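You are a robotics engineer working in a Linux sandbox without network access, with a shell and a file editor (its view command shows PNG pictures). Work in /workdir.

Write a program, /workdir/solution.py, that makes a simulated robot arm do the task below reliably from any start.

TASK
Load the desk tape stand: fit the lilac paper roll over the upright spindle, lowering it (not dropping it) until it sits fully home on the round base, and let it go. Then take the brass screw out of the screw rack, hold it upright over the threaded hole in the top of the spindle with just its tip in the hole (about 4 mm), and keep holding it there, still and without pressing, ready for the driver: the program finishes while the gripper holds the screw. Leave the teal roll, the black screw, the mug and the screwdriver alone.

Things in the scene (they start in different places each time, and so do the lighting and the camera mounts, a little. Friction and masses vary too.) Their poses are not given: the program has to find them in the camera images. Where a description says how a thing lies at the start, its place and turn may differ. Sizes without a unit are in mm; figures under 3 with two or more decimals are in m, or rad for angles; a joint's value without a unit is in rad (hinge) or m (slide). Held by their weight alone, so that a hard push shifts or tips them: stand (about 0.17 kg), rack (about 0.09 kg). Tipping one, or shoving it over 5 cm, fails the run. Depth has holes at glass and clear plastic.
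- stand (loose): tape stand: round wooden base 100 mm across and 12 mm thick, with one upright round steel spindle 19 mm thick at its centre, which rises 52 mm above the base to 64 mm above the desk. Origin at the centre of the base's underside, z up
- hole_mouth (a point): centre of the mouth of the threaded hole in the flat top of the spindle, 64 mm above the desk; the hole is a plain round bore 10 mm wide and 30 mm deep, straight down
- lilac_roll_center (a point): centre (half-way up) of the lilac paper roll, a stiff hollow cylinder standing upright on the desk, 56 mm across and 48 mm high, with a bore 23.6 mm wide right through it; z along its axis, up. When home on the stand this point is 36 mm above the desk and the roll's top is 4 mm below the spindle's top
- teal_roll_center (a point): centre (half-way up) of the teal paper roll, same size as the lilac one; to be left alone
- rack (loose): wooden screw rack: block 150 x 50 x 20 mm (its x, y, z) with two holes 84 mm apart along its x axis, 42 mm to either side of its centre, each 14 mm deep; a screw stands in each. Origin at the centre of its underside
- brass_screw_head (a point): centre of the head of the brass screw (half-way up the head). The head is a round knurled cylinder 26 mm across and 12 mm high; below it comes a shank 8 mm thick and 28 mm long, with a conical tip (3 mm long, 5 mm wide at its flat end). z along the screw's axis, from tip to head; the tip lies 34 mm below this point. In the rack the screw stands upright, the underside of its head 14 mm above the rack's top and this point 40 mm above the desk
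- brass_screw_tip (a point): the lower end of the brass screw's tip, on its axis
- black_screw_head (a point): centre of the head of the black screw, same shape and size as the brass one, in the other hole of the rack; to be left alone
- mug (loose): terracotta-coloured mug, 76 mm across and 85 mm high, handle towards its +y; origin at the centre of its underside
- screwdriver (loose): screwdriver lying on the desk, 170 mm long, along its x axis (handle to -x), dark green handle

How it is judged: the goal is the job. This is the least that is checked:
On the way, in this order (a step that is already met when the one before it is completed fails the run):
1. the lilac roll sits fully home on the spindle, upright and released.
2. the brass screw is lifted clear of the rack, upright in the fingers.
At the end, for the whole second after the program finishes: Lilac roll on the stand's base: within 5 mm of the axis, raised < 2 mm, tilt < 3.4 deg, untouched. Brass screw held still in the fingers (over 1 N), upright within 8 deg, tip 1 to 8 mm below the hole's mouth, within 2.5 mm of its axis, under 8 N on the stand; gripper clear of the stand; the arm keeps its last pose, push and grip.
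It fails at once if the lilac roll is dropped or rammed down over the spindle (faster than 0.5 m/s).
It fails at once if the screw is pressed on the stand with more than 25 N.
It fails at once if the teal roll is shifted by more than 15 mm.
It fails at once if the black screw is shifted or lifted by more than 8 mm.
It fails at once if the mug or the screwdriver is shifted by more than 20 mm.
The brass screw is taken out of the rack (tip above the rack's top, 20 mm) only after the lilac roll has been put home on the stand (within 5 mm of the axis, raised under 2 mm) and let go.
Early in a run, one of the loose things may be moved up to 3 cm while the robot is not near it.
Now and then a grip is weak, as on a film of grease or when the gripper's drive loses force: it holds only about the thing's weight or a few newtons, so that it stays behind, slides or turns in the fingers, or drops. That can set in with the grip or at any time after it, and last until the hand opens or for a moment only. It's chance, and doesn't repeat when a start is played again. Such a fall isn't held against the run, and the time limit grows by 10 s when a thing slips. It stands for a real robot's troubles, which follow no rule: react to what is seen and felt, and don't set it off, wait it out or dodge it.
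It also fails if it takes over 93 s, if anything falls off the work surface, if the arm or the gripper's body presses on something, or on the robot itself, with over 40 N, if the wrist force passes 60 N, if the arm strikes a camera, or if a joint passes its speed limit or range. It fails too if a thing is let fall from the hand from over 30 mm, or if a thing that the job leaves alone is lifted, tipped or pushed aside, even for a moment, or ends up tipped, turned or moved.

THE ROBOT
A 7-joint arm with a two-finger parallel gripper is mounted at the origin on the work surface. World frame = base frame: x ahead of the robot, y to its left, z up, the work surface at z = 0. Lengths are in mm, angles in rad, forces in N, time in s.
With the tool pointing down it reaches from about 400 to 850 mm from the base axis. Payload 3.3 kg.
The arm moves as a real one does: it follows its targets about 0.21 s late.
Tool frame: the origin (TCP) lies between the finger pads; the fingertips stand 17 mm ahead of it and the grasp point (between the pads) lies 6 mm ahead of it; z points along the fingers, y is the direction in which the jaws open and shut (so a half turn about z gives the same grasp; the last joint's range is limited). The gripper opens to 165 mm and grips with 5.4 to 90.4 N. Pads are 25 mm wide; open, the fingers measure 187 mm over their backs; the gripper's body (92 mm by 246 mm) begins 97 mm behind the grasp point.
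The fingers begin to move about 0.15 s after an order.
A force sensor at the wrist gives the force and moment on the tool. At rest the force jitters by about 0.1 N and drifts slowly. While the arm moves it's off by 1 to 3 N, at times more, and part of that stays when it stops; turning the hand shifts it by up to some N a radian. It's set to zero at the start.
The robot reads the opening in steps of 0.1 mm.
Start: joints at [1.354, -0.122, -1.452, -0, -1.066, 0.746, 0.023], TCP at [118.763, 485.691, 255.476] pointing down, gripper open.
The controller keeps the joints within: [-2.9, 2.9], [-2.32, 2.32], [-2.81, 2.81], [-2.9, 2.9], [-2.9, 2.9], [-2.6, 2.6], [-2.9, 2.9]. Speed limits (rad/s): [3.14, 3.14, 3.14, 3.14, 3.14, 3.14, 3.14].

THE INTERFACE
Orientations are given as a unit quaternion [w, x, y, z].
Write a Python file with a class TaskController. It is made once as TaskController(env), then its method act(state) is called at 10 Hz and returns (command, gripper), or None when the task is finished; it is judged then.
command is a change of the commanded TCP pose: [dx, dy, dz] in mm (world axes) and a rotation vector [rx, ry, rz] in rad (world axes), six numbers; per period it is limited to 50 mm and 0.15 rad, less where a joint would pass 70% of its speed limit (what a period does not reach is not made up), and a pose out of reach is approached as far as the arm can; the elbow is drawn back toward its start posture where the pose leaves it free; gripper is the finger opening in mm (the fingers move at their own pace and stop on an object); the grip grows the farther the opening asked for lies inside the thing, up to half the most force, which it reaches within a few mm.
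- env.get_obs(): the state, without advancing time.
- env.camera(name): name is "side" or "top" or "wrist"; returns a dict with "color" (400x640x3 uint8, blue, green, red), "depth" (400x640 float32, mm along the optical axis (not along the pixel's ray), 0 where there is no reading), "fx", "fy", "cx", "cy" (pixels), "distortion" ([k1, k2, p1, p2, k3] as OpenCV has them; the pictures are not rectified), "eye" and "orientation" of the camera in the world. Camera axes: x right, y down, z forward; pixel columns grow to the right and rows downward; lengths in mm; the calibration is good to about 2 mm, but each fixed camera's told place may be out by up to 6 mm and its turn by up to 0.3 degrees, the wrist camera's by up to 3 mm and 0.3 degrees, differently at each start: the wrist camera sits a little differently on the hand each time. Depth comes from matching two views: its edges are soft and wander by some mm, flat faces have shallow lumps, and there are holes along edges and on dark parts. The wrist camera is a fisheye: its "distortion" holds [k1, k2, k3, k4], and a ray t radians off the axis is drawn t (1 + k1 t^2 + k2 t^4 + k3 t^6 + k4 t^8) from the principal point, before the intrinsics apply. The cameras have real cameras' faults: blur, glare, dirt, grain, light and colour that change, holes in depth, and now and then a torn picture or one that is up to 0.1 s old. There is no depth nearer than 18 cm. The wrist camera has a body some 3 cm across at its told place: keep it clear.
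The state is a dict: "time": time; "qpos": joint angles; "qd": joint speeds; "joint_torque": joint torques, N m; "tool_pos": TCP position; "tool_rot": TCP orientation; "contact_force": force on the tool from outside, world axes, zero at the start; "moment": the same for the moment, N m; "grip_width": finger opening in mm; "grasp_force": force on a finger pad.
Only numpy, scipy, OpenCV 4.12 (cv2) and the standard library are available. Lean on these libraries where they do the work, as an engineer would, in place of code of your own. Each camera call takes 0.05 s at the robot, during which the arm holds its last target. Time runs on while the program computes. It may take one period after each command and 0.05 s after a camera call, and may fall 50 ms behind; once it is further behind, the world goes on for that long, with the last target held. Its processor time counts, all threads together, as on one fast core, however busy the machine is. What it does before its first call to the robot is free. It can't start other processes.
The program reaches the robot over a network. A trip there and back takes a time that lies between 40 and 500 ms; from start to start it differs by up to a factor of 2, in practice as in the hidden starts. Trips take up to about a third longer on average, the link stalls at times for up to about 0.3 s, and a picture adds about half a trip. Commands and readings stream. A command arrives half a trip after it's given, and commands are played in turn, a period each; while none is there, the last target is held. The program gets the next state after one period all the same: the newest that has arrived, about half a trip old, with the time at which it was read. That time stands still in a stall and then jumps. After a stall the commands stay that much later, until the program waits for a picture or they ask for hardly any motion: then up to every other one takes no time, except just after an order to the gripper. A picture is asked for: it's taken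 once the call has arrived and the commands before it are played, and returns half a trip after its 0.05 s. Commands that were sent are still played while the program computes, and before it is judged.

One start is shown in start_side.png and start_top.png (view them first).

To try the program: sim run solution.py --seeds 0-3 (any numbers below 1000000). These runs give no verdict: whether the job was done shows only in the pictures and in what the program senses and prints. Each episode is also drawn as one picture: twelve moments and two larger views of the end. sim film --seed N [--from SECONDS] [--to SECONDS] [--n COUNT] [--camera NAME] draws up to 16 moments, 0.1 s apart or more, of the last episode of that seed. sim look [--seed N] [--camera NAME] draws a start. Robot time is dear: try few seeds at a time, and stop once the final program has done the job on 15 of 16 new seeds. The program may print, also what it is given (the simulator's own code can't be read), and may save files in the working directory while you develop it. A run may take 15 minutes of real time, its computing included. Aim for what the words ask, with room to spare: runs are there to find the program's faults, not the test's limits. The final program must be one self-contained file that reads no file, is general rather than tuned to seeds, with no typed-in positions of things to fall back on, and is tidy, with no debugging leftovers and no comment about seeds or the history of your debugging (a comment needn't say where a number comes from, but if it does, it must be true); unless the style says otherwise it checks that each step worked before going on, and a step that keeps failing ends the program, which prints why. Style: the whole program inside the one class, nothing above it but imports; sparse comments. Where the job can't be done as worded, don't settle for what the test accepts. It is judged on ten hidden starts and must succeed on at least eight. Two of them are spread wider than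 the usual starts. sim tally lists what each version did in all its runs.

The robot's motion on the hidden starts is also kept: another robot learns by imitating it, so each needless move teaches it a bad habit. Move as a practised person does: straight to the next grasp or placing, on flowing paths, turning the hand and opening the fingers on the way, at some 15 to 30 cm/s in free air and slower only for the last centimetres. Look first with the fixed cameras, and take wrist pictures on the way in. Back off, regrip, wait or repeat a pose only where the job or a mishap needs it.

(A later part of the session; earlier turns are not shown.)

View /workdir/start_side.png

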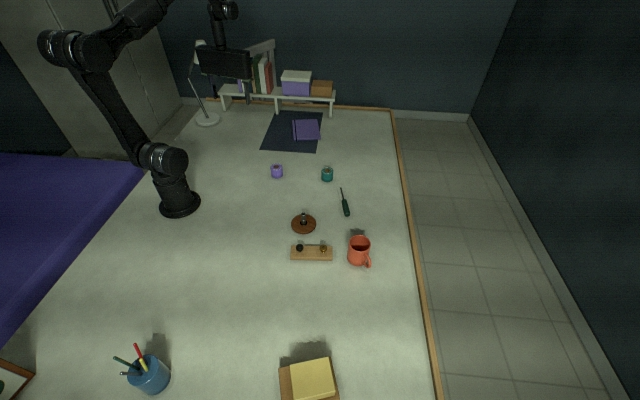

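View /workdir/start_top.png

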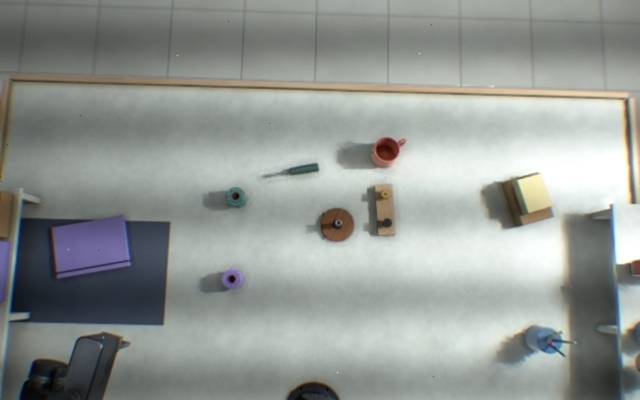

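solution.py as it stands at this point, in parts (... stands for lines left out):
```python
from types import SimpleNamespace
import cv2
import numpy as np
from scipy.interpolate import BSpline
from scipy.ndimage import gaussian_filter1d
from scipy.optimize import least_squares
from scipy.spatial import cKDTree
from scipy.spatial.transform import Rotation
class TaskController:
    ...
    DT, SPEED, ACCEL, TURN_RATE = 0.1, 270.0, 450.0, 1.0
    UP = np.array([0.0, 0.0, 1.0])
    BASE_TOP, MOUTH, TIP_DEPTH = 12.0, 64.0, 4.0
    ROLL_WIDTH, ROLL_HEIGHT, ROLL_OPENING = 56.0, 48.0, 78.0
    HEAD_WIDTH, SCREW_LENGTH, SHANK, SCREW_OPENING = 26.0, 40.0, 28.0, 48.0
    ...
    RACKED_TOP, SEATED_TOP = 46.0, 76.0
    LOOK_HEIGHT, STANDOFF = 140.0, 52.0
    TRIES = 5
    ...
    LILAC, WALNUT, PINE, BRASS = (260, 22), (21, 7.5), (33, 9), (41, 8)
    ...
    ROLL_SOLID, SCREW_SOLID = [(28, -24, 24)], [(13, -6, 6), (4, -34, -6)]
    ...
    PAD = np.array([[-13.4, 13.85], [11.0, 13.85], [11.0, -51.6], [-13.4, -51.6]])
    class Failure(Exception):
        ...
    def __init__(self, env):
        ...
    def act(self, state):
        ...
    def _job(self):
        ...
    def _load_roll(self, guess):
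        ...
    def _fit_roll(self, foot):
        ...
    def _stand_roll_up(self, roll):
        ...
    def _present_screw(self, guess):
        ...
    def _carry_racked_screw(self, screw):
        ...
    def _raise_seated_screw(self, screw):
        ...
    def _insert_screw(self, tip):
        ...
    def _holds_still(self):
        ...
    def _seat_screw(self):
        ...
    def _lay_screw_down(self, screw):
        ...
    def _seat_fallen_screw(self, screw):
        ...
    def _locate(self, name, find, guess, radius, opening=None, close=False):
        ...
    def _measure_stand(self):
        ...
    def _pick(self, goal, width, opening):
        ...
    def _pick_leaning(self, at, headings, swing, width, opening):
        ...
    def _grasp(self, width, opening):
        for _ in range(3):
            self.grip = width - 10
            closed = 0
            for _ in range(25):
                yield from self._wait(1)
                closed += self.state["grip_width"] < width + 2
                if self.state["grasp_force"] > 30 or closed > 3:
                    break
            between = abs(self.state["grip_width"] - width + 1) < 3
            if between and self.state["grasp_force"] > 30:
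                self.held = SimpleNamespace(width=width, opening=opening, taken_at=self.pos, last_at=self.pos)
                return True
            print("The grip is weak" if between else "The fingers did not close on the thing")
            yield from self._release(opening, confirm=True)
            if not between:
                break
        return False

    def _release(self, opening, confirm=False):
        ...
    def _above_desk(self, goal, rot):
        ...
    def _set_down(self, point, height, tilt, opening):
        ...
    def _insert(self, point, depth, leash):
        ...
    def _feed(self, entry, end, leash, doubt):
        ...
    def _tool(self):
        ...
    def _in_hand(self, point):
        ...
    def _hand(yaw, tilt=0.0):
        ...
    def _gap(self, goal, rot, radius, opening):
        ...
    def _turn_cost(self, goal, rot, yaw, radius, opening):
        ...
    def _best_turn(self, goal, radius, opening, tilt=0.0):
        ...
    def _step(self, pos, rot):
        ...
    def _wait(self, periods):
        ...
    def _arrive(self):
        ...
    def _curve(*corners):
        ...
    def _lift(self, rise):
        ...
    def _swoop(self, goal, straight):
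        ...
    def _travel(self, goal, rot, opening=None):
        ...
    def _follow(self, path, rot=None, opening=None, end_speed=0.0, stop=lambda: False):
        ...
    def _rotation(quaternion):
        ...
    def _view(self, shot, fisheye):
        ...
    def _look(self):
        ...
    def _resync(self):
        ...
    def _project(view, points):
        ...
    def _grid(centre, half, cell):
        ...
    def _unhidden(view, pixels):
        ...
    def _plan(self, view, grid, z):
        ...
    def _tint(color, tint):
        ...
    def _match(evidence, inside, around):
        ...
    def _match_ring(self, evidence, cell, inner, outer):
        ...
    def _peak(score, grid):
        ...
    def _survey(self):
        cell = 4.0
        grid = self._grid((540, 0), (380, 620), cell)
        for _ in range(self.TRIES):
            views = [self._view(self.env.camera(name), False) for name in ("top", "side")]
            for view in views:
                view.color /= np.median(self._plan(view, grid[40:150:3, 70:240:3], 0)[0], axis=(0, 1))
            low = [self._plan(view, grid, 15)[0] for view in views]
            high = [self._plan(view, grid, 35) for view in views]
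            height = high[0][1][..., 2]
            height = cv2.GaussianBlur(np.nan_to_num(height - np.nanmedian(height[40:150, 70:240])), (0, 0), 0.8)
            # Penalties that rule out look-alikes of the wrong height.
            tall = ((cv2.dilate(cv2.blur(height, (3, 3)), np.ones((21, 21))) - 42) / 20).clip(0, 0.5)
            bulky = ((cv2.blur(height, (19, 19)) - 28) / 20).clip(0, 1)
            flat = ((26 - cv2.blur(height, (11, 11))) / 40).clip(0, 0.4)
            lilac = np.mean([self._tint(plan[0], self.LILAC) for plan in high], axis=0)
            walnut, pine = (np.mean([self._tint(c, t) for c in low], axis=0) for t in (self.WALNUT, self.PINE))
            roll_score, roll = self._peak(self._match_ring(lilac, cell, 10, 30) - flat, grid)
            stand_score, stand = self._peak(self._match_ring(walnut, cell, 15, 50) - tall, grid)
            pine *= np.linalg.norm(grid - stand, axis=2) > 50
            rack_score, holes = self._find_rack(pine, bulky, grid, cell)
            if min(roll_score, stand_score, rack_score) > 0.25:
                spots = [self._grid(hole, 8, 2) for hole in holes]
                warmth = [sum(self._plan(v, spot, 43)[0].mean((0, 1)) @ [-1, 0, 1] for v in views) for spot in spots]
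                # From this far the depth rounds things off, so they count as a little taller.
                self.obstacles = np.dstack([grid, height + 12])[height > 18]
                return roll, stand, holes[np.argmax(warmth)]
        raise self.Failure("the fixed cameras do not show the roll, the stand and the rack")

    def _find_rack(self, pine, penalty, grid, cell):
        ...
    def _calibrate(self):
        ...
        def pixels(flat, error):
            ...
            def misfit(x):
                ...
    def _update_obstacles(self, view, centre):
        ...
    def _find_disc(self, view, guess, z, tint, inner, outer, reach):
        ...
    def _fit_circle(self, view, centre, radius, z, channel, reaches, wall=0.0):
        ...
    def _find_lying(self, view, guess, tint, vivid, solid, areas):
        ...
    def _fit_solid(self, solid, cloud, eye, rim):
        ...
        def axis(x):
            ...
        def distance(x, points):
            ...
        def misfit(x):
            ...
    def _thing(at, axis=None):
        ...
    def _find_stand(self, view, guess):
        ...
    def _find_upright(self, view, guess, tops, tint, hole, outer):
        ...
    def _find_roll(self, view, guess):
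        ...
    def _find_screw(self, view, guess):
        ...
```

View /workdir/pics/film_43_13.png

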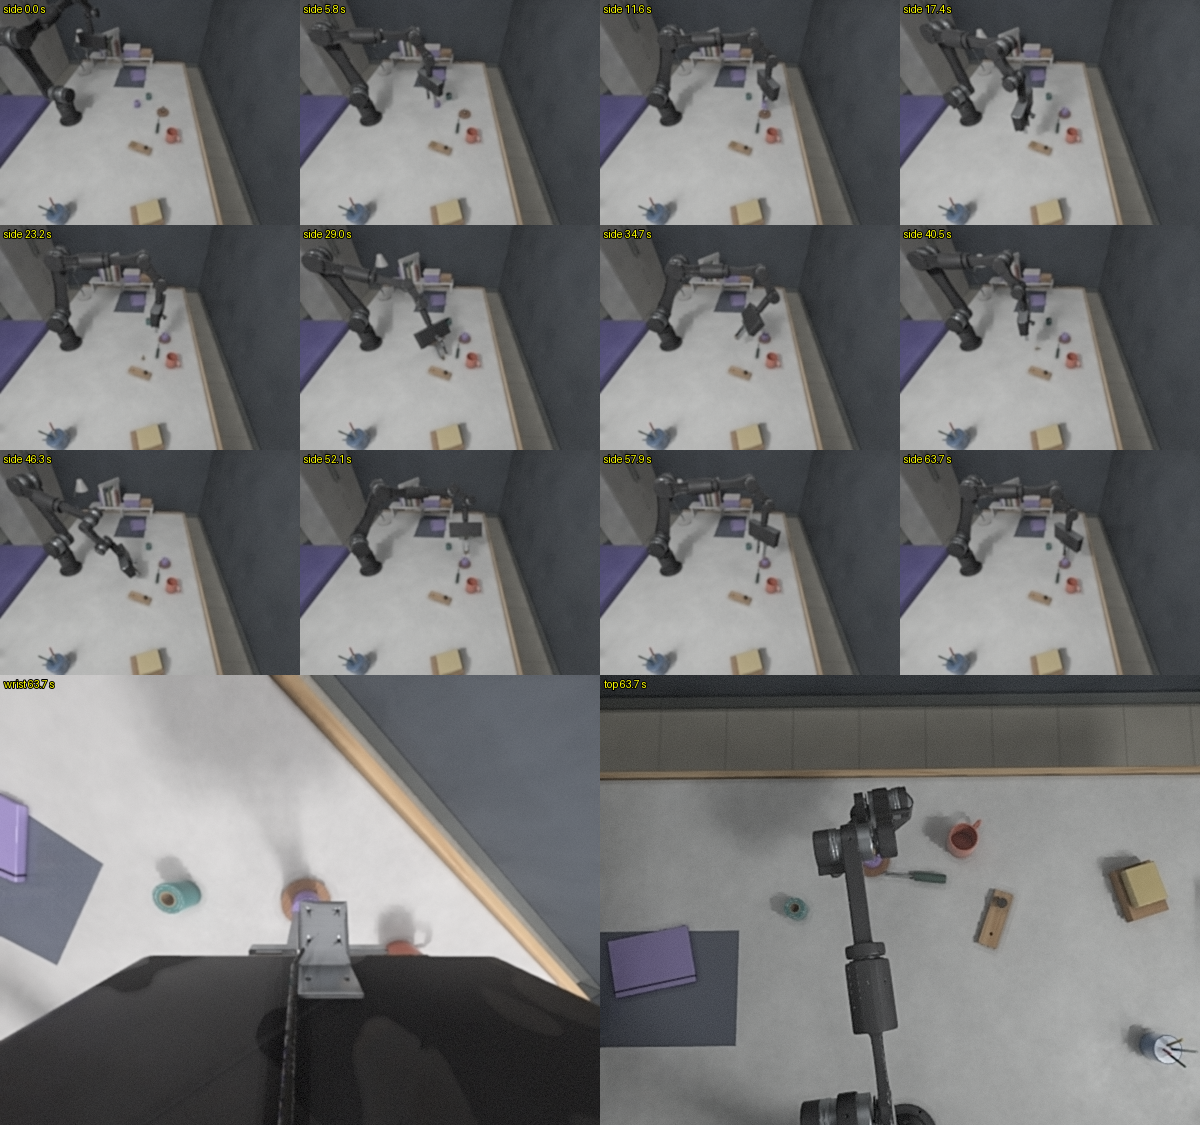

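```bash
cd /workdir && sim run solution.py --seeds 100-107
```

```text
seed 100: ran (29.45 s, 0.58 s of it while the program computed)
  peaks (forces smoothed over 0.04 s; joint_speed as a share of its limit): {'wrist_N': 5.95, 'joint_speed': 0.29}
  printed:
    Done: the roll is home and the screw's tip is held in the hole
seed 101: ran (27.69 s, 0.89 s of it while the program computed)
  peaks (forces smoothed over 0.04 s; joint_speed as a share of its limit): {'wrist_N': 4.16, 'joint_speed': 0.2}
  printed:
    Done: the roll is home and the screw's tip is held in the hole
seed 102: ran (34.78 s, 0.68 s of it while the program computed)
  peaks (forces smoothed over 0.04 s; joint_speed as a share of its limit): {'wrist_N': 5.76, 'joint_speed': 0.19}
  printed:
    The screw may have shifted in the fingers; seating it in the hole for a new grip
    The screw may have shifted in the fingers; seating it in the hole for a new grip
    Done: the roll is home and the screw's tip is held in the hole
seed 103: ran (26.63 s, 0.64 s of it while the program computed)
  peaks (forces smoothed over 0.04 s; joint_speed as a share of its limit): {'wrist_N': 5.82, 'joint_speed': 0.21}
  printed:
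    Done: the roll is home and the screw's tip is held in the hole
seed 104: ran (26.93 s, 0.19 s of it while the program computed)
  peaks (forces smoothed over 0.04 s; joint_speed as a share of its limit): {'wrist_N': 4.45, 'joint_speed': 0.17}
  printed:
    Done: the roll is home and the screw's tip is held in the hole
seed 105: ran (26.02 s, 0.34 s of it while the program computed)
  peaks (forces smoothed over 0.04 s; joint_speed as a share of its limit): {'wrist_N': 3.23, 'joint_speed': 0.21}
  printed:
    Done: the roll is home and the screw's tip is held in the hole
seed 106: ran (28.39 s, 0.44 s of it while the program computed)
  peaks (forces smoothed over 0.04 s; joint_speed as a share of its limit): {'wrist_N': 4.25, 'joint_speed': 0.33}
  printed:
    Done: the roll is home and the screw's tip is held in the hole
seed 107: ran (30.92 s, 0.62 s of it while the program computed)
  peaks (forces smoothed over 0.04 s; joint_speed as a share of its limit): {'wrist_N': 5.8, 'joint_speed': 0.26}
  printed:
    Done: the roll is home and the screw's tip is held in the hole
seed 100 drawn, picture: /workdir/pics/film_51_100.png
seed 101 drawn, picture: /workdir/pics/film_51_101.png
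seed 102 drawn, picture: /workdir/pics/film_51_102.png
seed 103 drawn, picture: /workdir/pics/film_51_103.png
seed 104 drawn, picture: /workdir/pics/film_51_104.png
seed 105 drawn, picture: /workdir/pics/film_51_105.png
seed 106 drawn, picture: /workdir/pics/film_51_106.png
seed 107 drawn, picture: /workdir/pics/film_51_107.png
8 run
```

```bash
cd /workdir && sim film --seed 102 --from 22 --to 34.8 --n 16 --camera side; python - <<'EOF'
import cv2,numpy as np
ims=[cv2.imread(f'/workdir/pics/film_51_{s}.png')[675:] for s in range(100,108)]
ims=[cv2.resize(i,None,fx=0.75,fy=0.75,interpolation=cv2.INTER_AREA) for i in ims]
cv2.imwrite('/workdir/pics/a.png',np.vstack([np.hstack(ims[i:i+2]) for i in range(0,8,2)]))
EOF
```

View /workdir/pics/a.png

```text
picture: /workdir/pics/part_16_102.png
```

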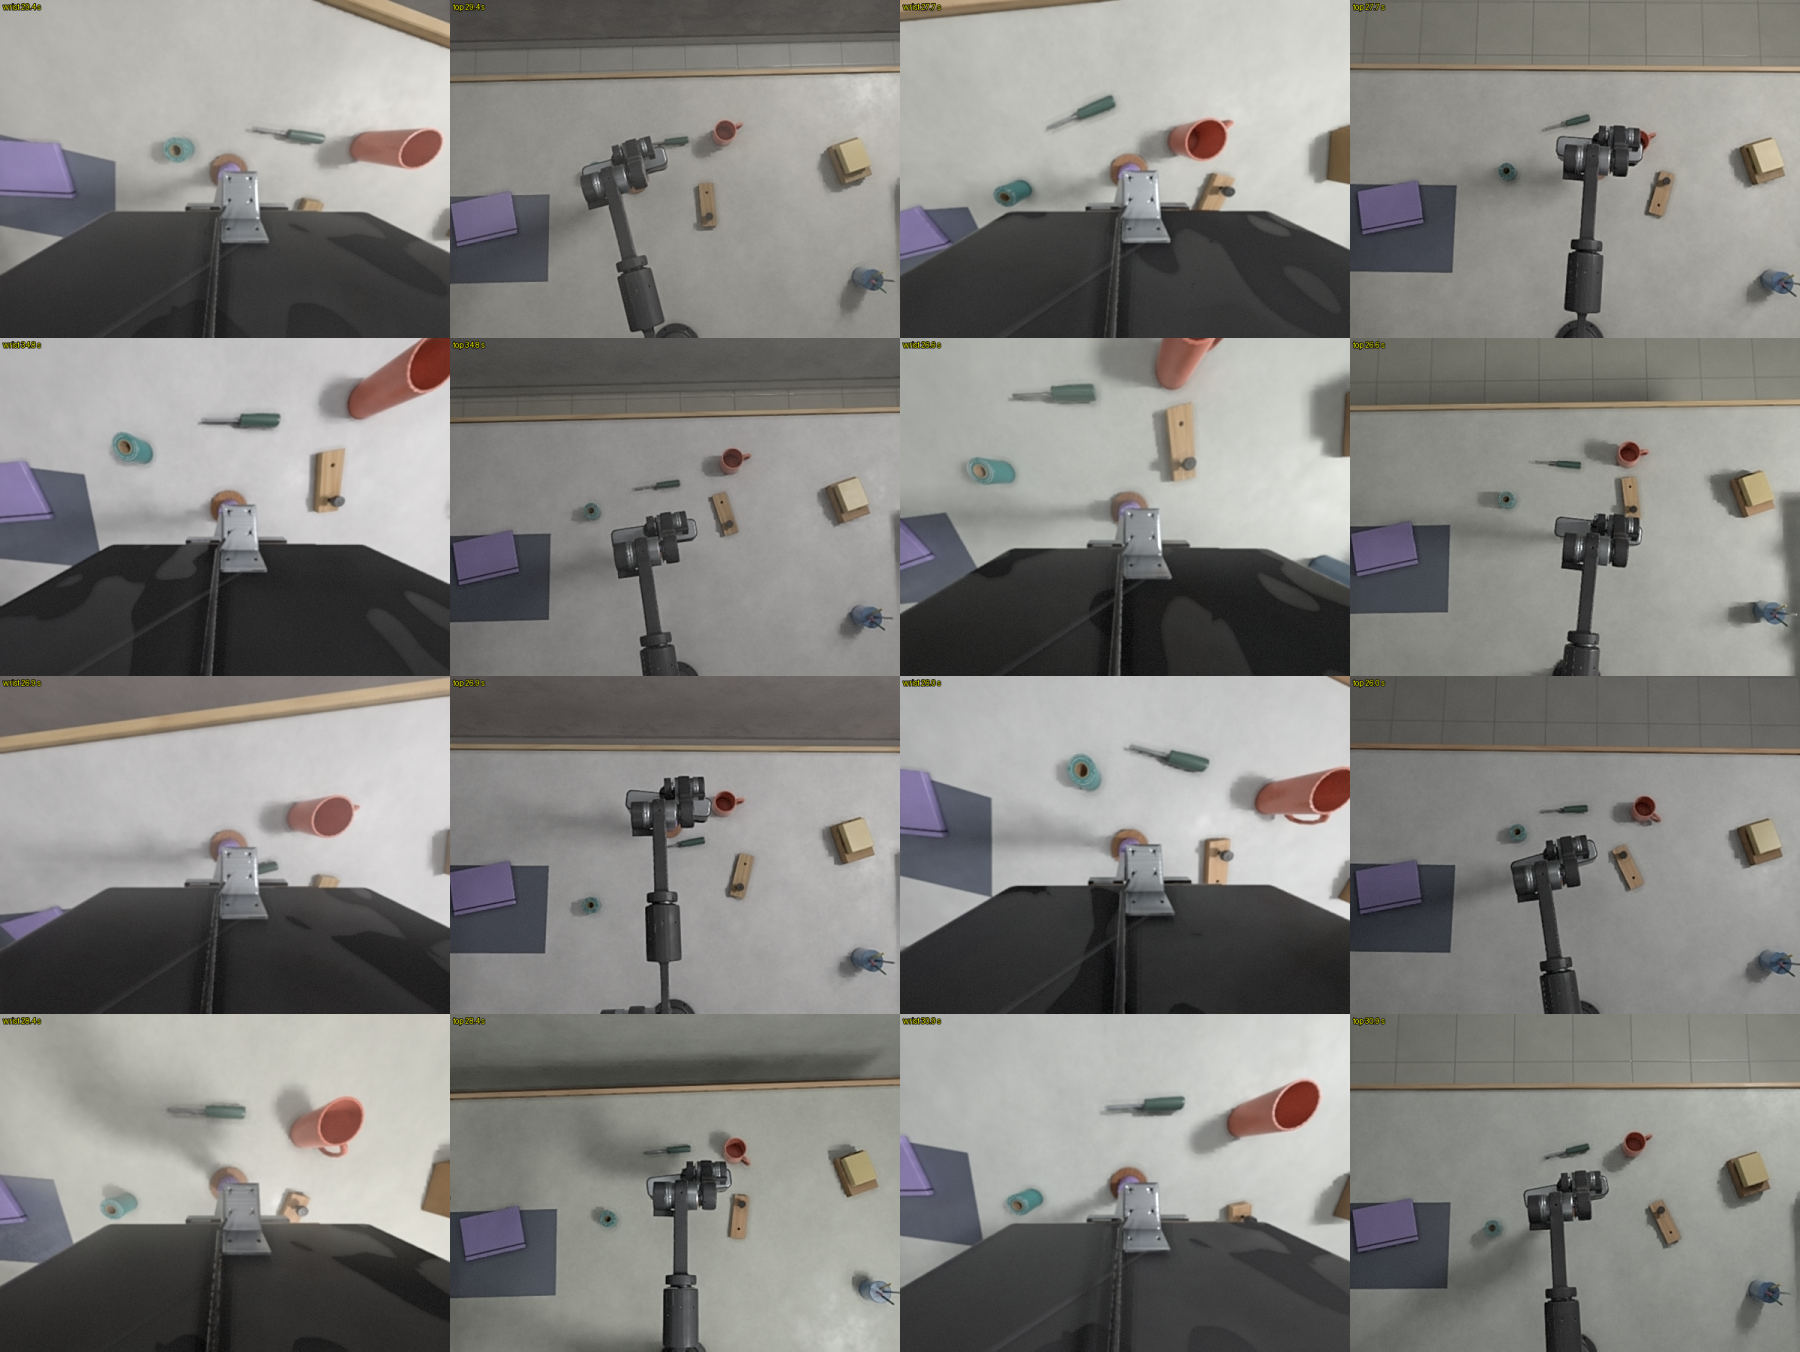

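View /workdir/pics/part_16_102.png

```bash
cd /workdir && cat solution.py wrap.py > dev.py && sim run dev.py --seeds 102
```

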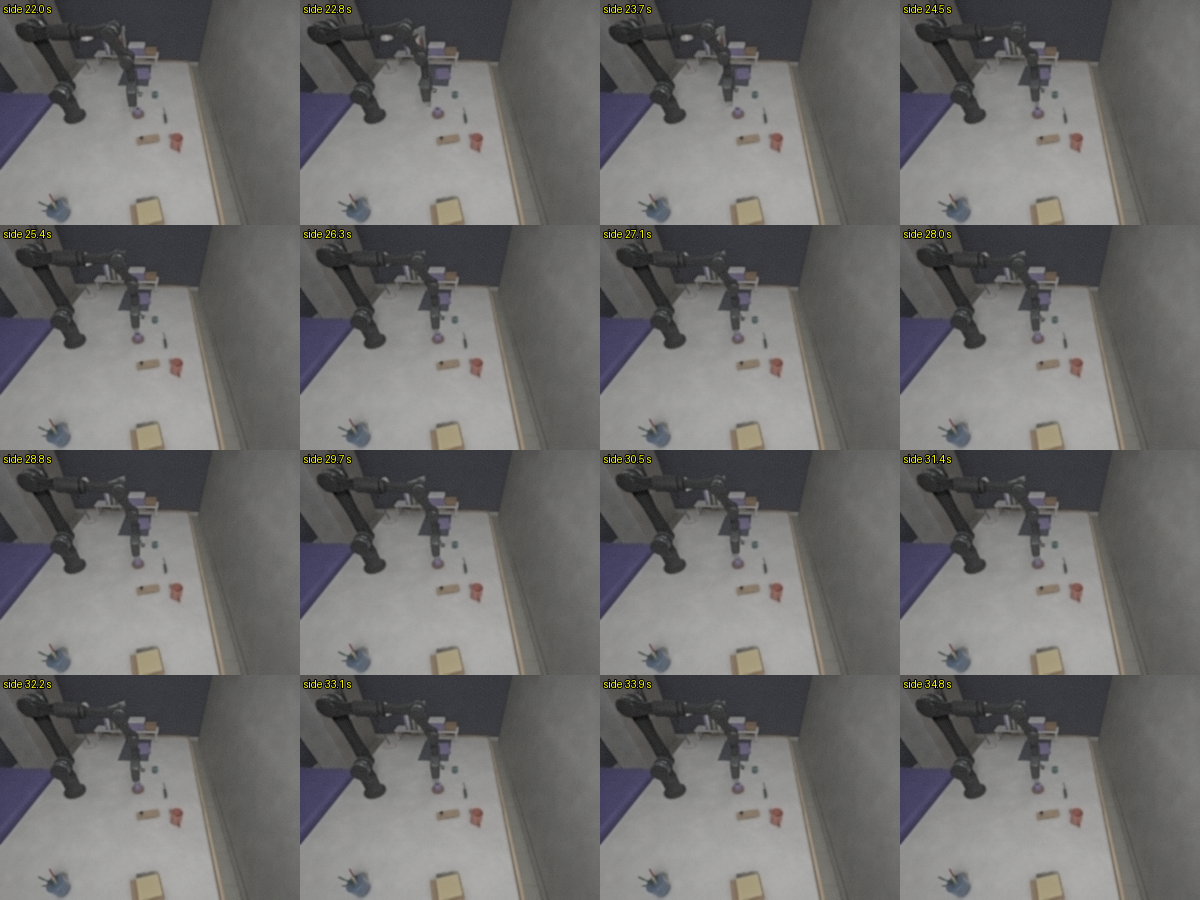

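```text
seed 102: ran (26.02 s, 0.18 s of it while the program computed)
  peaks (forces smoothed over 0.04 s; joint_speed as a share of its limit): {'wrist_N': 5.38, 'joint_speed': 0.18}
  printed:
    5.0 _find_roll [512. 204.] (array([512.98, 201.98,  48.  ]), None) sc 0.90 bias [0. 0. 0.]
    10.0 _find_stand [492.  56.] (array([485.19,  53.16,  12.  ]), None) sc 0.80 bias [ 0.2 -0.1 -0.1]
    16.8 _find_screw [ 627.94 -171.02] (array([ 625.79, -176.32,   46.  ]), None) sc 0.98 bias [ 0.   0.1 -0. ]
    22.2 _find_stand [485.19  53.16] (array([485.81,  52.92,  12.  ]), None) sc 0.85 bias [ 0.1 -0.3 -0. ]
    Done: the roll is home and the screw's tip is held in the hole
    /workdir/data/run_21614494105.pkl end F [1.05 0.42 0.46] err [-0.33 -0.03  0.15] 24.966 45.2
seed 102 drawn, picture: /workdir/pics/film_52_102.png
1 run
```

```bash
cd /workdir && python - <<'EOF'
import pickle,glob,numpy as np,os
for f in sorted(glob.glob('data/run_*.pkl'),key=os.path.getmtime)[-30:]:
    log=pickle.load(open(f,'rb'))[0]
    out=[]
    for i in range(1,len(log)):
        if log[i][3]>log[i-1][3]+15 and log[i][0]['grasp_force']>30:
            j=next((j for j in range(i,len(log)) if log[j][0]['grasp_force']<30),None)
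            k=next((j for j in range(i,len(log)) if log[j][3]<log[i][3]-15 and log[j][3]<47),None)
            out.append((None if j is None else j-i,None if k is None else k-i))
    print(f,out)
EOF
```

```text
data/run_20477340815.pkl [(5, 43), (5, 38)]
data/run_20552890719.pkl [(5, 165), (5, None)]
data/run_20696377425.pkl [(7, 42), (7, 8)]
data/run_20935180268.pkl [(7, 43), (7, 8)]
data/run_21049984554.pkl []
data/run_21245130900.pkl [(5, 43), (5, 70), (5, 37)]
data/run_21255075650.pkl [(6, 47), (6, 70), (5, 40)]
data/run_21614494105.pkl [(5, 41)]
```

```bash
cd /workdir && python - <<'EOF'
s=open('solution.py').read()
a="""            closed = 0
            for _ in range(25):
                yield from self._wait(1)
                closed += self.state["grip_width"] < width + 2
                if self.state["grasp_force"] > 30 or closed > 3:
                    break
"""
b="""            # Readings from before the fingers were seen open belong to an earlier grip.
            opened, closed = False, 0
            for _ in range(25):
                yield from self._wait(1)
                opened |= self.state["grip_width"] > width + 2
                closed += opened and self.state["grip_width"] < width + 2
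                if opened and self.state["grasp_force"] > 30 or closed > 3:
                    break
"""
assert a in s
open('solution.py','w').write(s.replace(a,b))
EOF
cat > an9.py <<'EOF'
import pickle,glob,numpy as np,cv2,sys
from solution import TaskController as T
np.set_printoptions(precision=2,suppress=True)
class E:
    def __init__(s,p): s.p={n:c for n,c,_ in p[::-1]}
    def camera(s,n): return s.p[n]
class C(T):
    def _find_rack(s,pine,pen,grid,cell):
        b=T._find_rack(s,pine,pen,grid,cell); c=b[1].mean(0)
        far=np.linalg.norm(grid-c,axis=2)>110
        r=T._find_rack(s,pine*far,pen,grid,cell); c2=r[1].mean(0)
        ij=lambda c:np.unravel_index(np.linalg.norm(grid-c,axis=2).argmin(),pen.shape)
        s.out=(c,b[0],pen[ij(c)],c2,r[0],pen[ij(c2)]); s.ij=ij(c),ij(c2); return b
seen=set()
for f in glob.glob('data/run_*.pkl')+glob.glob('old/run_*.pkl'):
    try: pics=pickle.load(open(f,'rb'))[1]; c=C(E(pics)); c._survey()
    except Exception as e: print(f,e); continue
    k=tuple((c.out[0]/12).round())
    if k in seen: continue
    seen.add(k)
    o=c.obstacles
    h=lambda p,r:o[np.linalg.norm(o[:,:2]-p,axis=1)<r,2]-12
    print(*[np.round(x,2) for x in c.out],'| n>30 within 60:',(h(c.out[0],60)>32).sum(),(h(c.out[3],60)>32).sum())
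EOF
python an9.py
```

```text
[ 556. -236.] 0.68 0.0 [ 616. -564.] 0.43 0.0 | n>30 within 60: 50 308
[ 464. -152.] 0.61 0.0 [ 612. -568.] 0.41 0.0 | n>30 within 60: 58 296
[ 420. -180.] 0.71 0.0 [ 608. -564.] 0.41 0.0 | n>30 within 60: 57 328
[ 468. -136.] 0.73 0.0 [ 604. -564.] 0.42 0.0 | n>30 within 60: 35 286
[ 588. -184.] 0.65 0.0 [ 564. -596.] 0.33 0.0 | n>30 within 60: 63 191
[ 504. -296.] 0.73 0.0 [ 604. -564.] 0.41 0.0 | n>30 within 60: 58 294
[ 464. -244.] 0.82 0.0 [ 560. -588.] 0.36 0.0 | n>30 within 60: 44 194
[ 532. -256.] 0.7 0.0 [ 660. -568.] 0.4 0.0 | n>30 within 60: 63 223
[ 580. -124.] 0.69 0.0 [ 556. -596.] 0.37 0.0 | n>30 within 60: 65 174
[ 528. -184.] 0.76 0.0 [ 596. -560.] 0.47 0.0 | n>30 within 60: 66 324
[ 516. -248.] 0.62 0.0 [ 604. -564.] 0.39 0.0 | n>30 within 60: 49 301
[ 520. -124.] 0.67 0.0 [ 612. -564.] 0.43 0.0 | n>30 within 60: 34 311
[ 512. -368.] 0.56 0.0 [ 564. -584.] 0.22 0.0 | n>30 within 60: 50 208
[ 596. -204.] 0.7 0.0 [ 604. -568.] 0.48 0.0 | n>30 within 60: 72 278
[ 592. -304.] 0.7 0.0 [ 604. -568.] 0.45 0.0 | n>30 within 60: 28 299
[ 524. -144.] 0.62 0.0 [ 552. -588.] 0.28 0.0 | n>30 within 60: 53 226
[ 504. -312.] 0.77 0.0 [ 612. -564.] 0.41 0.0 | n>30 within 60: 54 309
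```

```bash
cd /workdir && sed -i 's|bulky = ((cv2.blur(height, (19, 19)) - 28) / 20).clip(0, 1)|bulky = 1.5 * (cv2.blur(np.float32(height > 32), (27, 27)) - 0.15).clip(0)|' solution.py && grep -n "bulky =" solution.py && python an9.py
```

```text
607:            bulky = 1.5 * (cv2.blur(np.float32(height > 32), (27, 27)) - 0.15).clip(0)
[ 556. -236.] 0.68 0.0 [ 684. -540.] 0.22 0.0 | n>30 within 60: 50 99
[ 464. -152.] 0.61 0.0 [ 228. -604.] 0.24 0.0 | n>30 within 60: 58 28
[ 420. -180.] 0.71 0.0 [ 692. -540.] 0.21 0.01 | n>30 within 60: 57 98
[ 468. -136.] 0.73 0.0 [ 676. -536.] 0.2 0.01 | n>30 within 60: 35 103
[ 588. -184.] 0.65 0.0 [468.   4.] 0.18 0.0 | n>30 within 60: 63 10
[ 504. -296.] 0.73 0.0 [ 684. -548.] 0.18 0.0 | n>30 within 60: 58 98
[ 464. -244.] 0.82 0.0 [ 680. -544.] 0.2 0.0 | n>30 within 60: 44 96
[ 532. -256.] 0.7 0.0 [ 684. -552.] 0.25 0.0 | n>30 within 60: 63 97
[ 580. -124.] 0.69 0.0 [ 620. -532.] 0.21 0.0 | n>30 within 60: 65 86
[ 528. -184.] 0.76 0.0 [ 616. -520.] 0.19 0.0 | n>30 within 60: 66 94
[ 516. -248.] 0.62 0.0 [ 216. -592.] 0.31 0.0 | n>30 within 60: 49 54
[ 520. -124.] 0.67 0.0 [ 568. -548.] 0.19 0.0 | n>30 within 60: 34 96
[ 512. -368.] 0.56 0.0 [ 692. -192.] 0.11 0.0 | n>30 within 60: 50 74
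[ 596. -204.] 0.7 0.0 [ 636. -528.] 0.2 0.0 | n>30 within 60: 72 86
[ 592. -304.] 0.7 0.0 [ 636. -528.] 0.19 0.0 | n>30 within 60: 28 90
[ 524. -144.] 0.62 0.0 [500. 108.] 0.15 0.0 | n>30 within 60: 53 0
[ 504. -312.] 0.77 0.0 [ 684. -544.] 0.23 0.01 | n>30 within 60: 54 102
```

```bash
cd /workdir && sim run solution.py --seeds 200-207
```

```text
seed 200: ran (29.86 s, 0.64 s of it while the program computed)
  peaks (forces smoothed over 0.04 s; joint_speed as a share of its limit): {'wrist_N': 5.81, 'joint_speed': 0.18}
  printed:
    Done: the roll is home and the screw's tip is held in the hole
seed 201: ran (28.13 s, 0.49 s of it while the program computed)
  peaks (forces smoothed over 0.04 s; joint_speed as a share of its limit): {'wrist_N': 6.02, 'joint_speed': 0.34}
  printed:
    Done: the roll is home and the screw's tip is held in the hole
seed 202: ran (35.43 s, 0.75 s of it while the program computed)
  peaks (forces smoothed over 0.04 s; joint_speed as a share of its limit): {'wrist_N': 5.39, 'joint_speed': 0.36}
  printed:
    The roll slipped out of the fingers
    Done: the roll is home and the screw's tip is held in the hole
seed 203: ran (26.92 s, 0.64 s of it while the program computed)
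  peaks (forces smoothed over 0.04 s; joint_speed as a share of its limit): {'wrist_N': 4.02, 'joint_speed': 0.16}
  printed:
    Done: the roll is home and the screw's tip is held in the hole
seed 204: ran (30.67 s, 0.39 s of it while the program computed)
  peaks (forces smoothed over 0.04 s; joint_speed as a share of its limit): {'wrist_N': 5.77, 'joint_speed': 0.17}
  printed:
    The grip gave way at lift-off; gripping again
    The grip gave way at lift-off; gripping again
    Done: the roll is home and the screw's tip is held in the hole
seed 205: ran (25.37 s, 0.41 s of it while the program computed)
  peaks (forces smoothed over 0.04 s; joint_speed as a share of its limit): {'wrist_N': 6.26, 'joint_speed': 0.23}
  printed:
    Done: the roll is home and the screw's tip is held in the hole
seed 206: ran (33.75 s, 0.33 s of it while the program computed)
  peaks (forces smoothed over 0.04 s; joint_speed as a share of its limit): {'wrist_N': 4.86, 'joint_speed': 0.29}
  printed:
    The screw may have shifted in the fingers; seating it in the hole for a new grip
    Done: the roll is home and the screw's tip is held in the hole
seed 207: ran (28.02 s, 0.24 s of it while the program computed)
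  peaks (forces smoothed over 0.04 s; joint_speed as a share of its limit): {'wrist_N': 4.91, 'joint_speed': 0.25}
  printed:
    The grip gave way at lift-off; gripping again
    Done: the roll is home and the screw's tip is held in the hole
seed 200 drawn, picture: /workdir/pics/film_60_200.png
seed 201 drawn, picture: /workdir/pics/film_60_201.png
seed 202 drawn, picture: /workdir/pics/film_60_202.png
seed 203 drawn, picture: /workdir/pics/film_60_203.png
seed 204 drawn, picture: /workdir/pics/film_60_204.png
seed 205 drawn, picture: /workdir/pics/film_60_205.png
seed 206 drawn, picture: /workdir/pics/film_60_206.png
seed 207 drawn, picture: /workdir/pics/film_60_207.png
8 run
```

View /workdir/pics/film_60_202.png

```bash
cd /workdir && sim run solution.py --seeds 208-215
```

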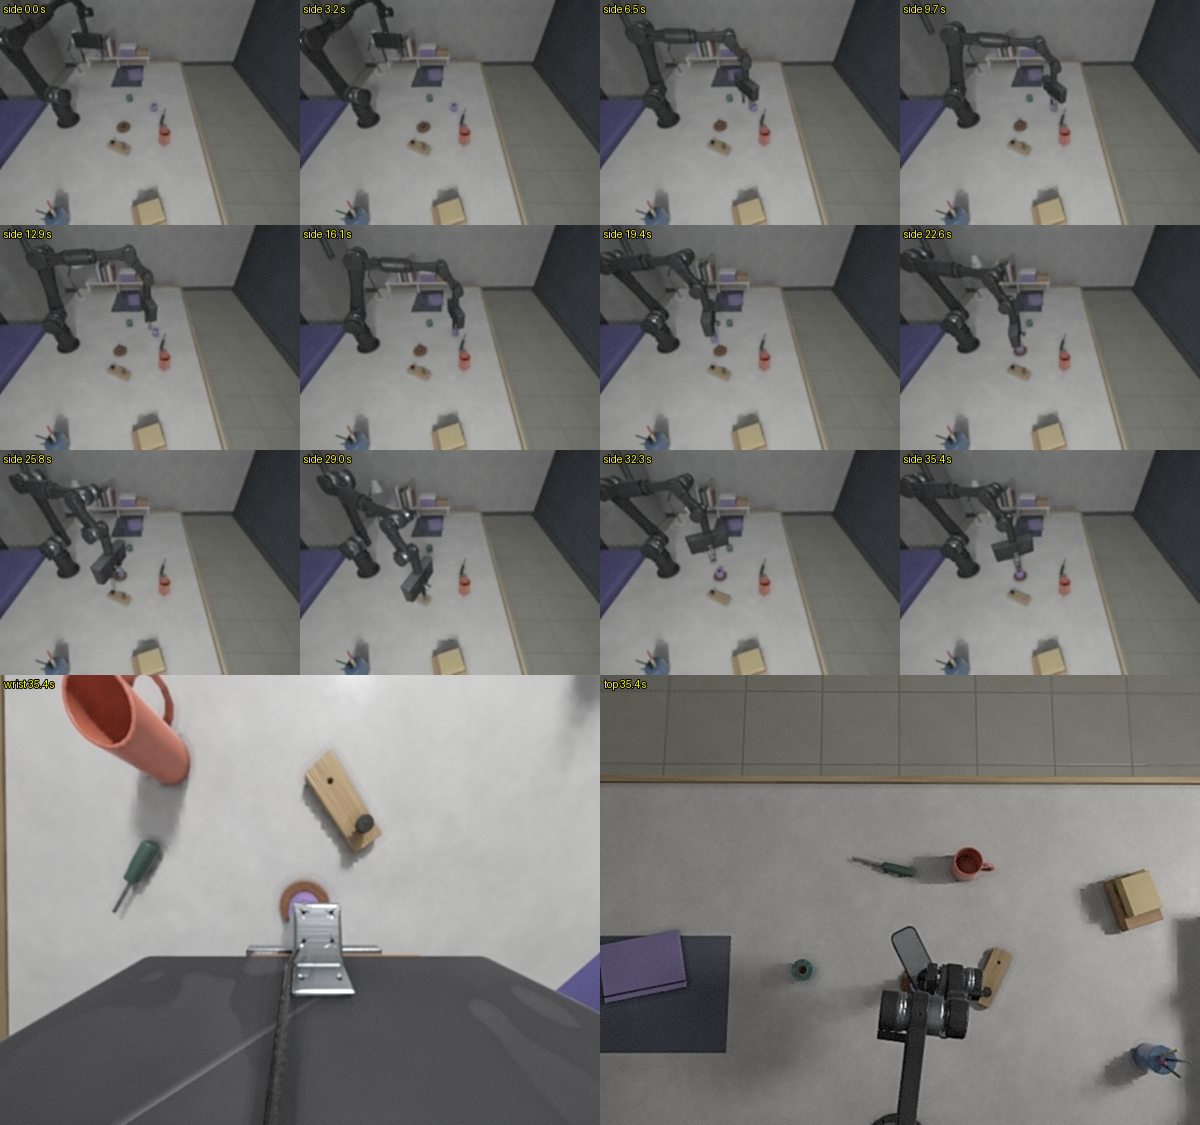

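```text
seed 208: ran (28.97 s, 0.23 s of it while the program computed)
  peaks (forces smoothed over 0.04 s; joint_speed as a share of its limit): {'wrist_N': 6.18, 'joint_speed': 0.29}
  printed:
    Done: the roll is home and the screw's tip is held in the hole
seed 209: ran (29.78 s, 0.13 s of it while the program computed)
  peaks (forces smoothed over 0.04 s; joint_speed as a share of its limit): {'wrist_N': 5.14, 'joint_speed': 0.18}
  printed:
    Done: the roll is home and the screw's tip is held in the hole
seed 210: ran (22.99 s, 0.17 s of it while the program computed)
  peaks (forces smoothed over 0.04 s; joint_speed as a share of its limit): {'wrist_N': 3.28, 'joint_speed': 0.4}
  printed:
    Giving up: cannot find the stand in a pose it can be worked with
seed 211: ran (27.92 s, 0.35 s of it while the program computed)
  peaks (forces smoothed over 0.04 s; joint_speed as a share of its limit): {'wrist_N': 4.87, 'joint_speed': 0.17}
  printed:
    Done: the roll is home and the screw's tip is held in the hole
seed 212: ran (26.78 s, 0.2 s of it while the program computed)
  peaks (forces smoothed over 0.04 s; joint_speed as a share of its limit): {'wrist_N': 4.44, 'joint_speed': 0.2}
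  printed:
    Done: the roll is home and the screw's tip is held in the hole
seed 213: ran (29.98 s, 0.31 s of it while the program computed)
  peaks (forces smoothed over 0.04 s; joint_speed as a share of its limit): {'wrist_N': 6.0, 'joint_speed': 0.21}
  printed:
    Done: the roll is home and the screw's tip is held in the hole
seed 214: ran (27.19 s, 0.39 s of it while the program computed)
  peaks (forces smoothed over 0.04 s; joint_speed as a share of its limit): {'wrist_N': 6.03, 'joint_speed': 0.18}
  printed:
    Done: the roll is home and the screw's tip is held in the hole
seed 215: ran (26.92 s, 0.28 s of it while the program computed)
  peaks (forces smoothed over 0.04 s; joint_speed as a share of its limit): {'wrist_N': 6.07, 'joint_speed': 0.22}
  printed:
    Done: the roll is home and the screw's tip is held in the hole
seed 208 drawn, picture: /workdir/pics/film_68_208.png
seed 209 drawn, picture: /workdir/pics/film_68_209.png
seed 210 drawn, picture: /workdir/pics/film_68_210.png
seed 211 drawn, picture: /workdir/pics/film_68_211.png
seed 212 drawn, picture: /workdir/pics/film_68_212.png
seed 213 drawn, picture: /workdir/pics/film_68_213.png
seed 214 drawn, picture: /workdir/pics/film_68_214.png
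seed 215 drawn, picture: /workdir/pics/film_68_215.png
8 run
```

View /workdir/pics/film_68_210.png

```bash
cd /workdir && cp solution.py old/sol_15of16.py && cat solution.py wrap.py > dev.py && sim run dev.py --seeds 210; cat pw.py pz.py
```

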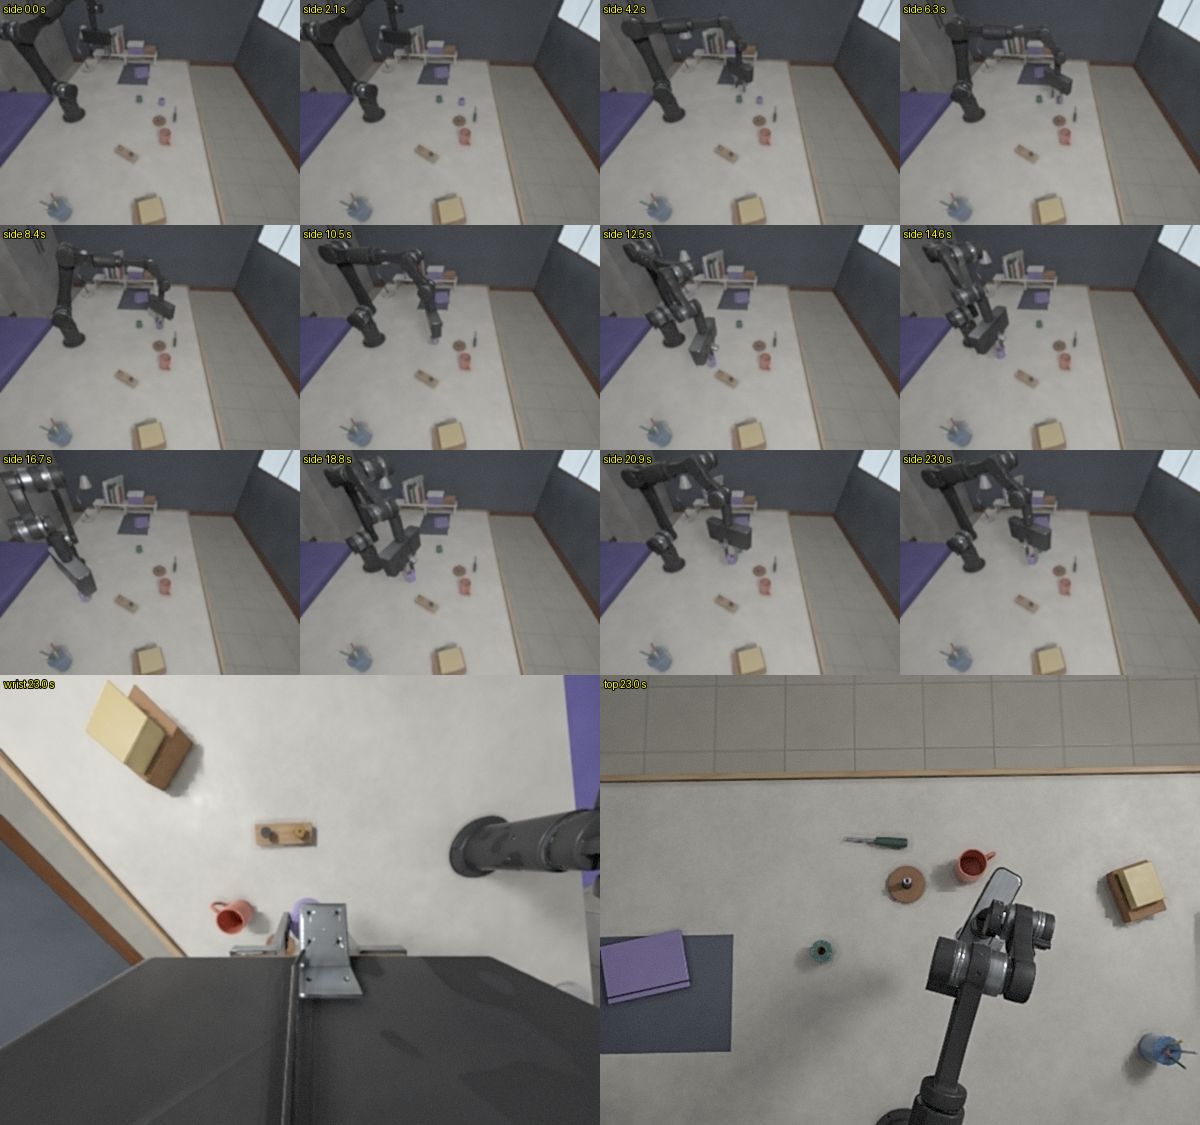

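```text
seed 210: ran (23.16 s, 0.24 s of it while the program computed)
  peaks (forces smoothed over 0.04 s; joint_speed as a share of its limit): {'wrist_N': 4.29, 'joint_speed': 0.39}
  printed:
    5.6 _find_roll [664. 164.] (array([650.39, 197.76,  48.  ]), None) sc 0.95 bias [0. 0. 0.]
    12.2 _find_stand [ 428. -300.] None sc 0.09 bias [ 0.1  0.1 -0.2]
    13.9 _find_stand [ 428. -300.] None sc 0.09 bias [ 0.  -0.3 -0.1]
    16.5 _find_stand [ 428. -300.] None sc 0.12 bias [ 0.  -0.1  0.2]
    21.7 _find_stand [ 428. -300.] None sc 0.09 bias [ 0.1  0.3 -0. ]
    Giving up: cannot find the stand in a pose it can be worked with
    /workdir/data/run_22151159231.pkl end F [-0.81  0.34  0.04] err [-1.12  0.59 -0.1 ] 54.264 45.2
seed 210 drawn, picture: /workdir/pics/film_69_210.png
1 run
import pickle,sys,numpy as np,cv2
log,pics,ev,m=pickle.load(open(sys.argv[1],'rb')); W=[p for p in pics if p[0]=='wrist']; T=[]
for n,c,s in W[int(sys.argv[2]):][:6]:
    c=cv2.resize(c['color'][:260,100:540],None,fx=2,fy=2,interpolation=cv2.INTER_CUBIC); cv2.putText(c,'%.1f'%s['time'],(5,20),0,.7,(0,0,255)); T.append(c)
T+=[T[0]*0]*(6-len(T)); cv2.imwrite('pics/a.png',np.vstack([np.hstack(T[i:i+2]) for i in(0,2,4)]))
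import pickle,sys,numpy as np,cv2
T=[]
for a in sys.argv[1:]:
    f,ii=a.split(':'); log,pics,ev,m=pickle.load(open(f,'rb')); W=[p for p in pics if p[0]=='wrist']
    for i in ii.split(','):
        n,c,s=W[int(i)]; d=c['depth'][70:220,245:415]; md=np.median(d[d>0])
        im=c['color'].astype('f4'); im=np.clip(im*170/np.median(im[50:200,200:440]),0,255).astype('u1')
        im=cv2.resize(im[70:220,245:415],None,fx=2.7,fy=2.7,interpolation=cv2.INTER_CUBIC); cv2.putText(im,'%.1f'%s['time'],(5,20),0,.7,(0,0,255))
        T.append(np.vstack([im,cv2.resize(cv2.applyColorMap(np.clip((d-md+80)*2.3,0,255).astype('u1'),cv2.COLORMAP_TURBO),im.shape[1::-1],interpolation=0)]))
T+=[T[0]*0]*(-len(T)%4); cv2.imwrite('pics/a.png',np.vstack([np.hstack(T[i:i+4]) for i in range(0,len(T),4)]))
```

```bash
cd /workdir && cat > an10.py <<'EOF'
import pickle,glob,numpy as np,cv2,sys
from solution import TaskController as T
np.set_printoptions(precision=2,suppress=True,linewidth=200)
S={}
for f in sorted(glob.glob('data/run_*.pkl')+glob.glob('old/run_*.pkl')):
    pics=pickle.load(open(f,'rb'))[1]; p={n:c for n,c,_ in pics[::-1]}
    S.setdefault(tuple(np.round(p['top']['eye'],1)),(f,{k:p[k] for k in('top','side')}))
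pickle.dump(list(S.values()),open('starts.pkl','wb'))
class E:
    def __init__(s,p): s.p=p
    def camera(s,n): return s.p[n]
class C(T):
    def _peak(s,score,grid):
        r=T._peak(score,grid); far=np.linalg.norm(grid-r[1],axis=2)>90
        s.pk.append((r,T._peak(np.where(far,score,-1),grid))); return r
    def _view(s,*a): v=T._view(s,*a); s.vs.append(v); return v
    def _find_rack(s,*a): s.rk=T._find_rack(s,*a); return s.rk
rows=[]
for f,p in S.values():
    c=C(E(p)); c.pk=[]; c.vs=[]; roll,stand,screw=c._survey()
    if '22151159231' in f: stand=np.array([665.,10]); rack=np.array([435.,-280])
    else: rack=c.rk[1].mean(0)
    def hsv(v,at,r,z):
        col=c._plan(v,c._grid(at,r,2),z)[0]; return cv2.cvtColor(np.median(col,axis=(0,1)).astype('f4')[None,None],cv2.COLOR_BGR2HSV)[0,0]
    print(f[-10:-4],'roll %.2f/%.2f stand %.2f/%.2f rack %.2f'%(c.pk[0][0][0],c.pk[0][1][0],c.pk[1][0][0],c.pk[1][1][0],c.rk[0]),c.pk[1][1][1],'S',*[hsv(v,stand,32,12) for v in c.vs],'R',*[hsv(v,rack,16,20) for v in c.vs])
    rows.append(np.vstack([np.hstack([c._plan(v,c._grid(at,90,2),15)[0] for v in c.vs]) for at in(stand,rack)]))
rows+=[rows[0]*0]*(-len(rows)%7)
cv2.imwrite('pics/a.png',(np.vstack([np.hstack(rows[i:i+7]) for i in range(0,len(rows),7)])*190).clip(0,255))
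EOF
python an10.py
```

View /workdir/pics/a.png

```text
340815 roll 0.54/0.05 stand 0.83/0.46 rack 0.72 [ 392. -188.] S [21.98  0.48  0.7 ] [26.28  0.6   0.55] R [27.85  0.41  0.9 ] [28.63  0.45  0.98]
890719 roll 0.61/0.04 stand 0.80/0.27 rack 0.68 [ 584. -248.] S [24.28  0.48  0.62] [27.98  0.68  0.51] R [30.97  0.41  0.89] [33.01  0.5   0.87]
377425 roll 0.81/0.02 stand 0.75/0.23 rack 0.73 [ 496. -140.] S [25.1   0.44  0.68] [26.36  0.42  0.56] R [32.57  0.38  0.78] [33.56  0.36  0.88]
180268 roll 0.69/0.04 stand 0.86/0.30 rack 0.61 [ 740. -180.] S [25.13  0.43  0.64] [29.51  0.8   0.52] R [32.73  0.34  1.15] [34.45  0.41  1.16]
494105 roll 0.74/0.07 stand 0.70/0.26 rack 0.65 [ 564. -196.] S [25.49  0.52  0.65] [30.4   0.49  0.64] R [31.65  0.41  0.87] [33.29  0.38  0.88]
159231 roll 0.67/0.00 stand 0.29/0.19 rack 0.28 [ 692. -124.] S [2.27 0.94 0.27] [22.08  0.4   0.64] R [23.02  1.    0.34] [32.35  0.41  0.79]
036216 roll 0.65/0.08 stand 0.79/0.48 rack 0.70 [ 564. -296.] S [15.47  0.25  0.75] [25.2   0.57  0.66] R [27.17  0.35  1.09] [29.37  0.39  1.07]
821106 roll 0.73/0.06 stand 0.71/0.26 rack 0.62 [ 492. -144.] S [21.7   0.63  0.44] [25.48  0.61  0.47] R [31.97  0.47  0.89] [31.77  0.48  0.86]
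941981 roll 0.71/0.01 stand 0.92/0.21 rack 0.82 [ 740. -112.] S [23.44  0.44  0.56] [24.89  0.49  0.62] R [32.75  0.32  0.98] [41.97  0.3   0.99]
006218 roll 0.61/0.03 stand 0.79/0.33 rack 0.66 [ 704. -208.] S [27.47  0.48  0.63] [29.85  0.97  0.56] R [36.09  0.33  1.09] [43.17  0.45  1.11]
259477 roll 0.66/0.04 stand 0.90/0.36 rack 0.67 [ 548. -120.] S [28.02  0.63  0.66] [26.73  0.58  0.68] R [32.02  0.52  0.9 ] [31.52  0.47  0.95]
798426 roll 0.61/0.08 stand 0.86/0.36 rack 0.69 [ 708. -172.] S [25.74  0.57  0.62] [30.11  0.61  0.69] R [29.91  0.42  0.99] [33.66  0.41  1.06]
469639 roll 0.68/0.08 stand 0.86/0.29 rack 0.70 [ 624. -196.] S [23.08  0.48  0.54] [28.46  0.5   0.57] R [30.27  0.4   0.99] [32.09  0.37  1.04]
154333 roll 0.70/0.07 stand 0.92/0.35 rack 0.73 [ 476. -300.] S [21.44  0.46  0.7 ] [23.77  0.69  0.61] R [31.76  0.37  1.09] [30.93  0.32  1.16]
925222 roll 0.61/0.00 stand 0.83/0.39 rack 0.56 [ 692. -208.] S [26.26  0.37  0.57] [29.05  0.65  0.51] R [39.95  0.19  1.  ] [31.72  0.37  0.97]
904694 roll 0.76/0.04 stand 0.81/0.27 rack 0.77 [ 704. -172.] S [24.69  0.45  0.66] [24.45  0.42  0.64] R [31.52  0.41  0.78] [32.67  0.49  0.8 ]
810198 roll 0.76/0.15 stand 0.63/0.22 rack 0.76 [ 504. -164.] S [22.99  0.45  0.55] [30.98  0.53  0.58] R [30.42  0.41  0.82] [34.86  0.46  0.85]
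959664 roll 0.63/0.03 stand 0.87/0.34 rack 0.70 [ 504. -256.] S [22.95  0.49  0.75] [23.41  0.52  0.73] R [32.76  0.38  0.95] [32.2   0.34  0.96]
[ WARN:0@14.909] global loadsave.cpp:1063 imwrite_ Unsupported depth image for selected encoder is fallbacked to CV_8U.
```

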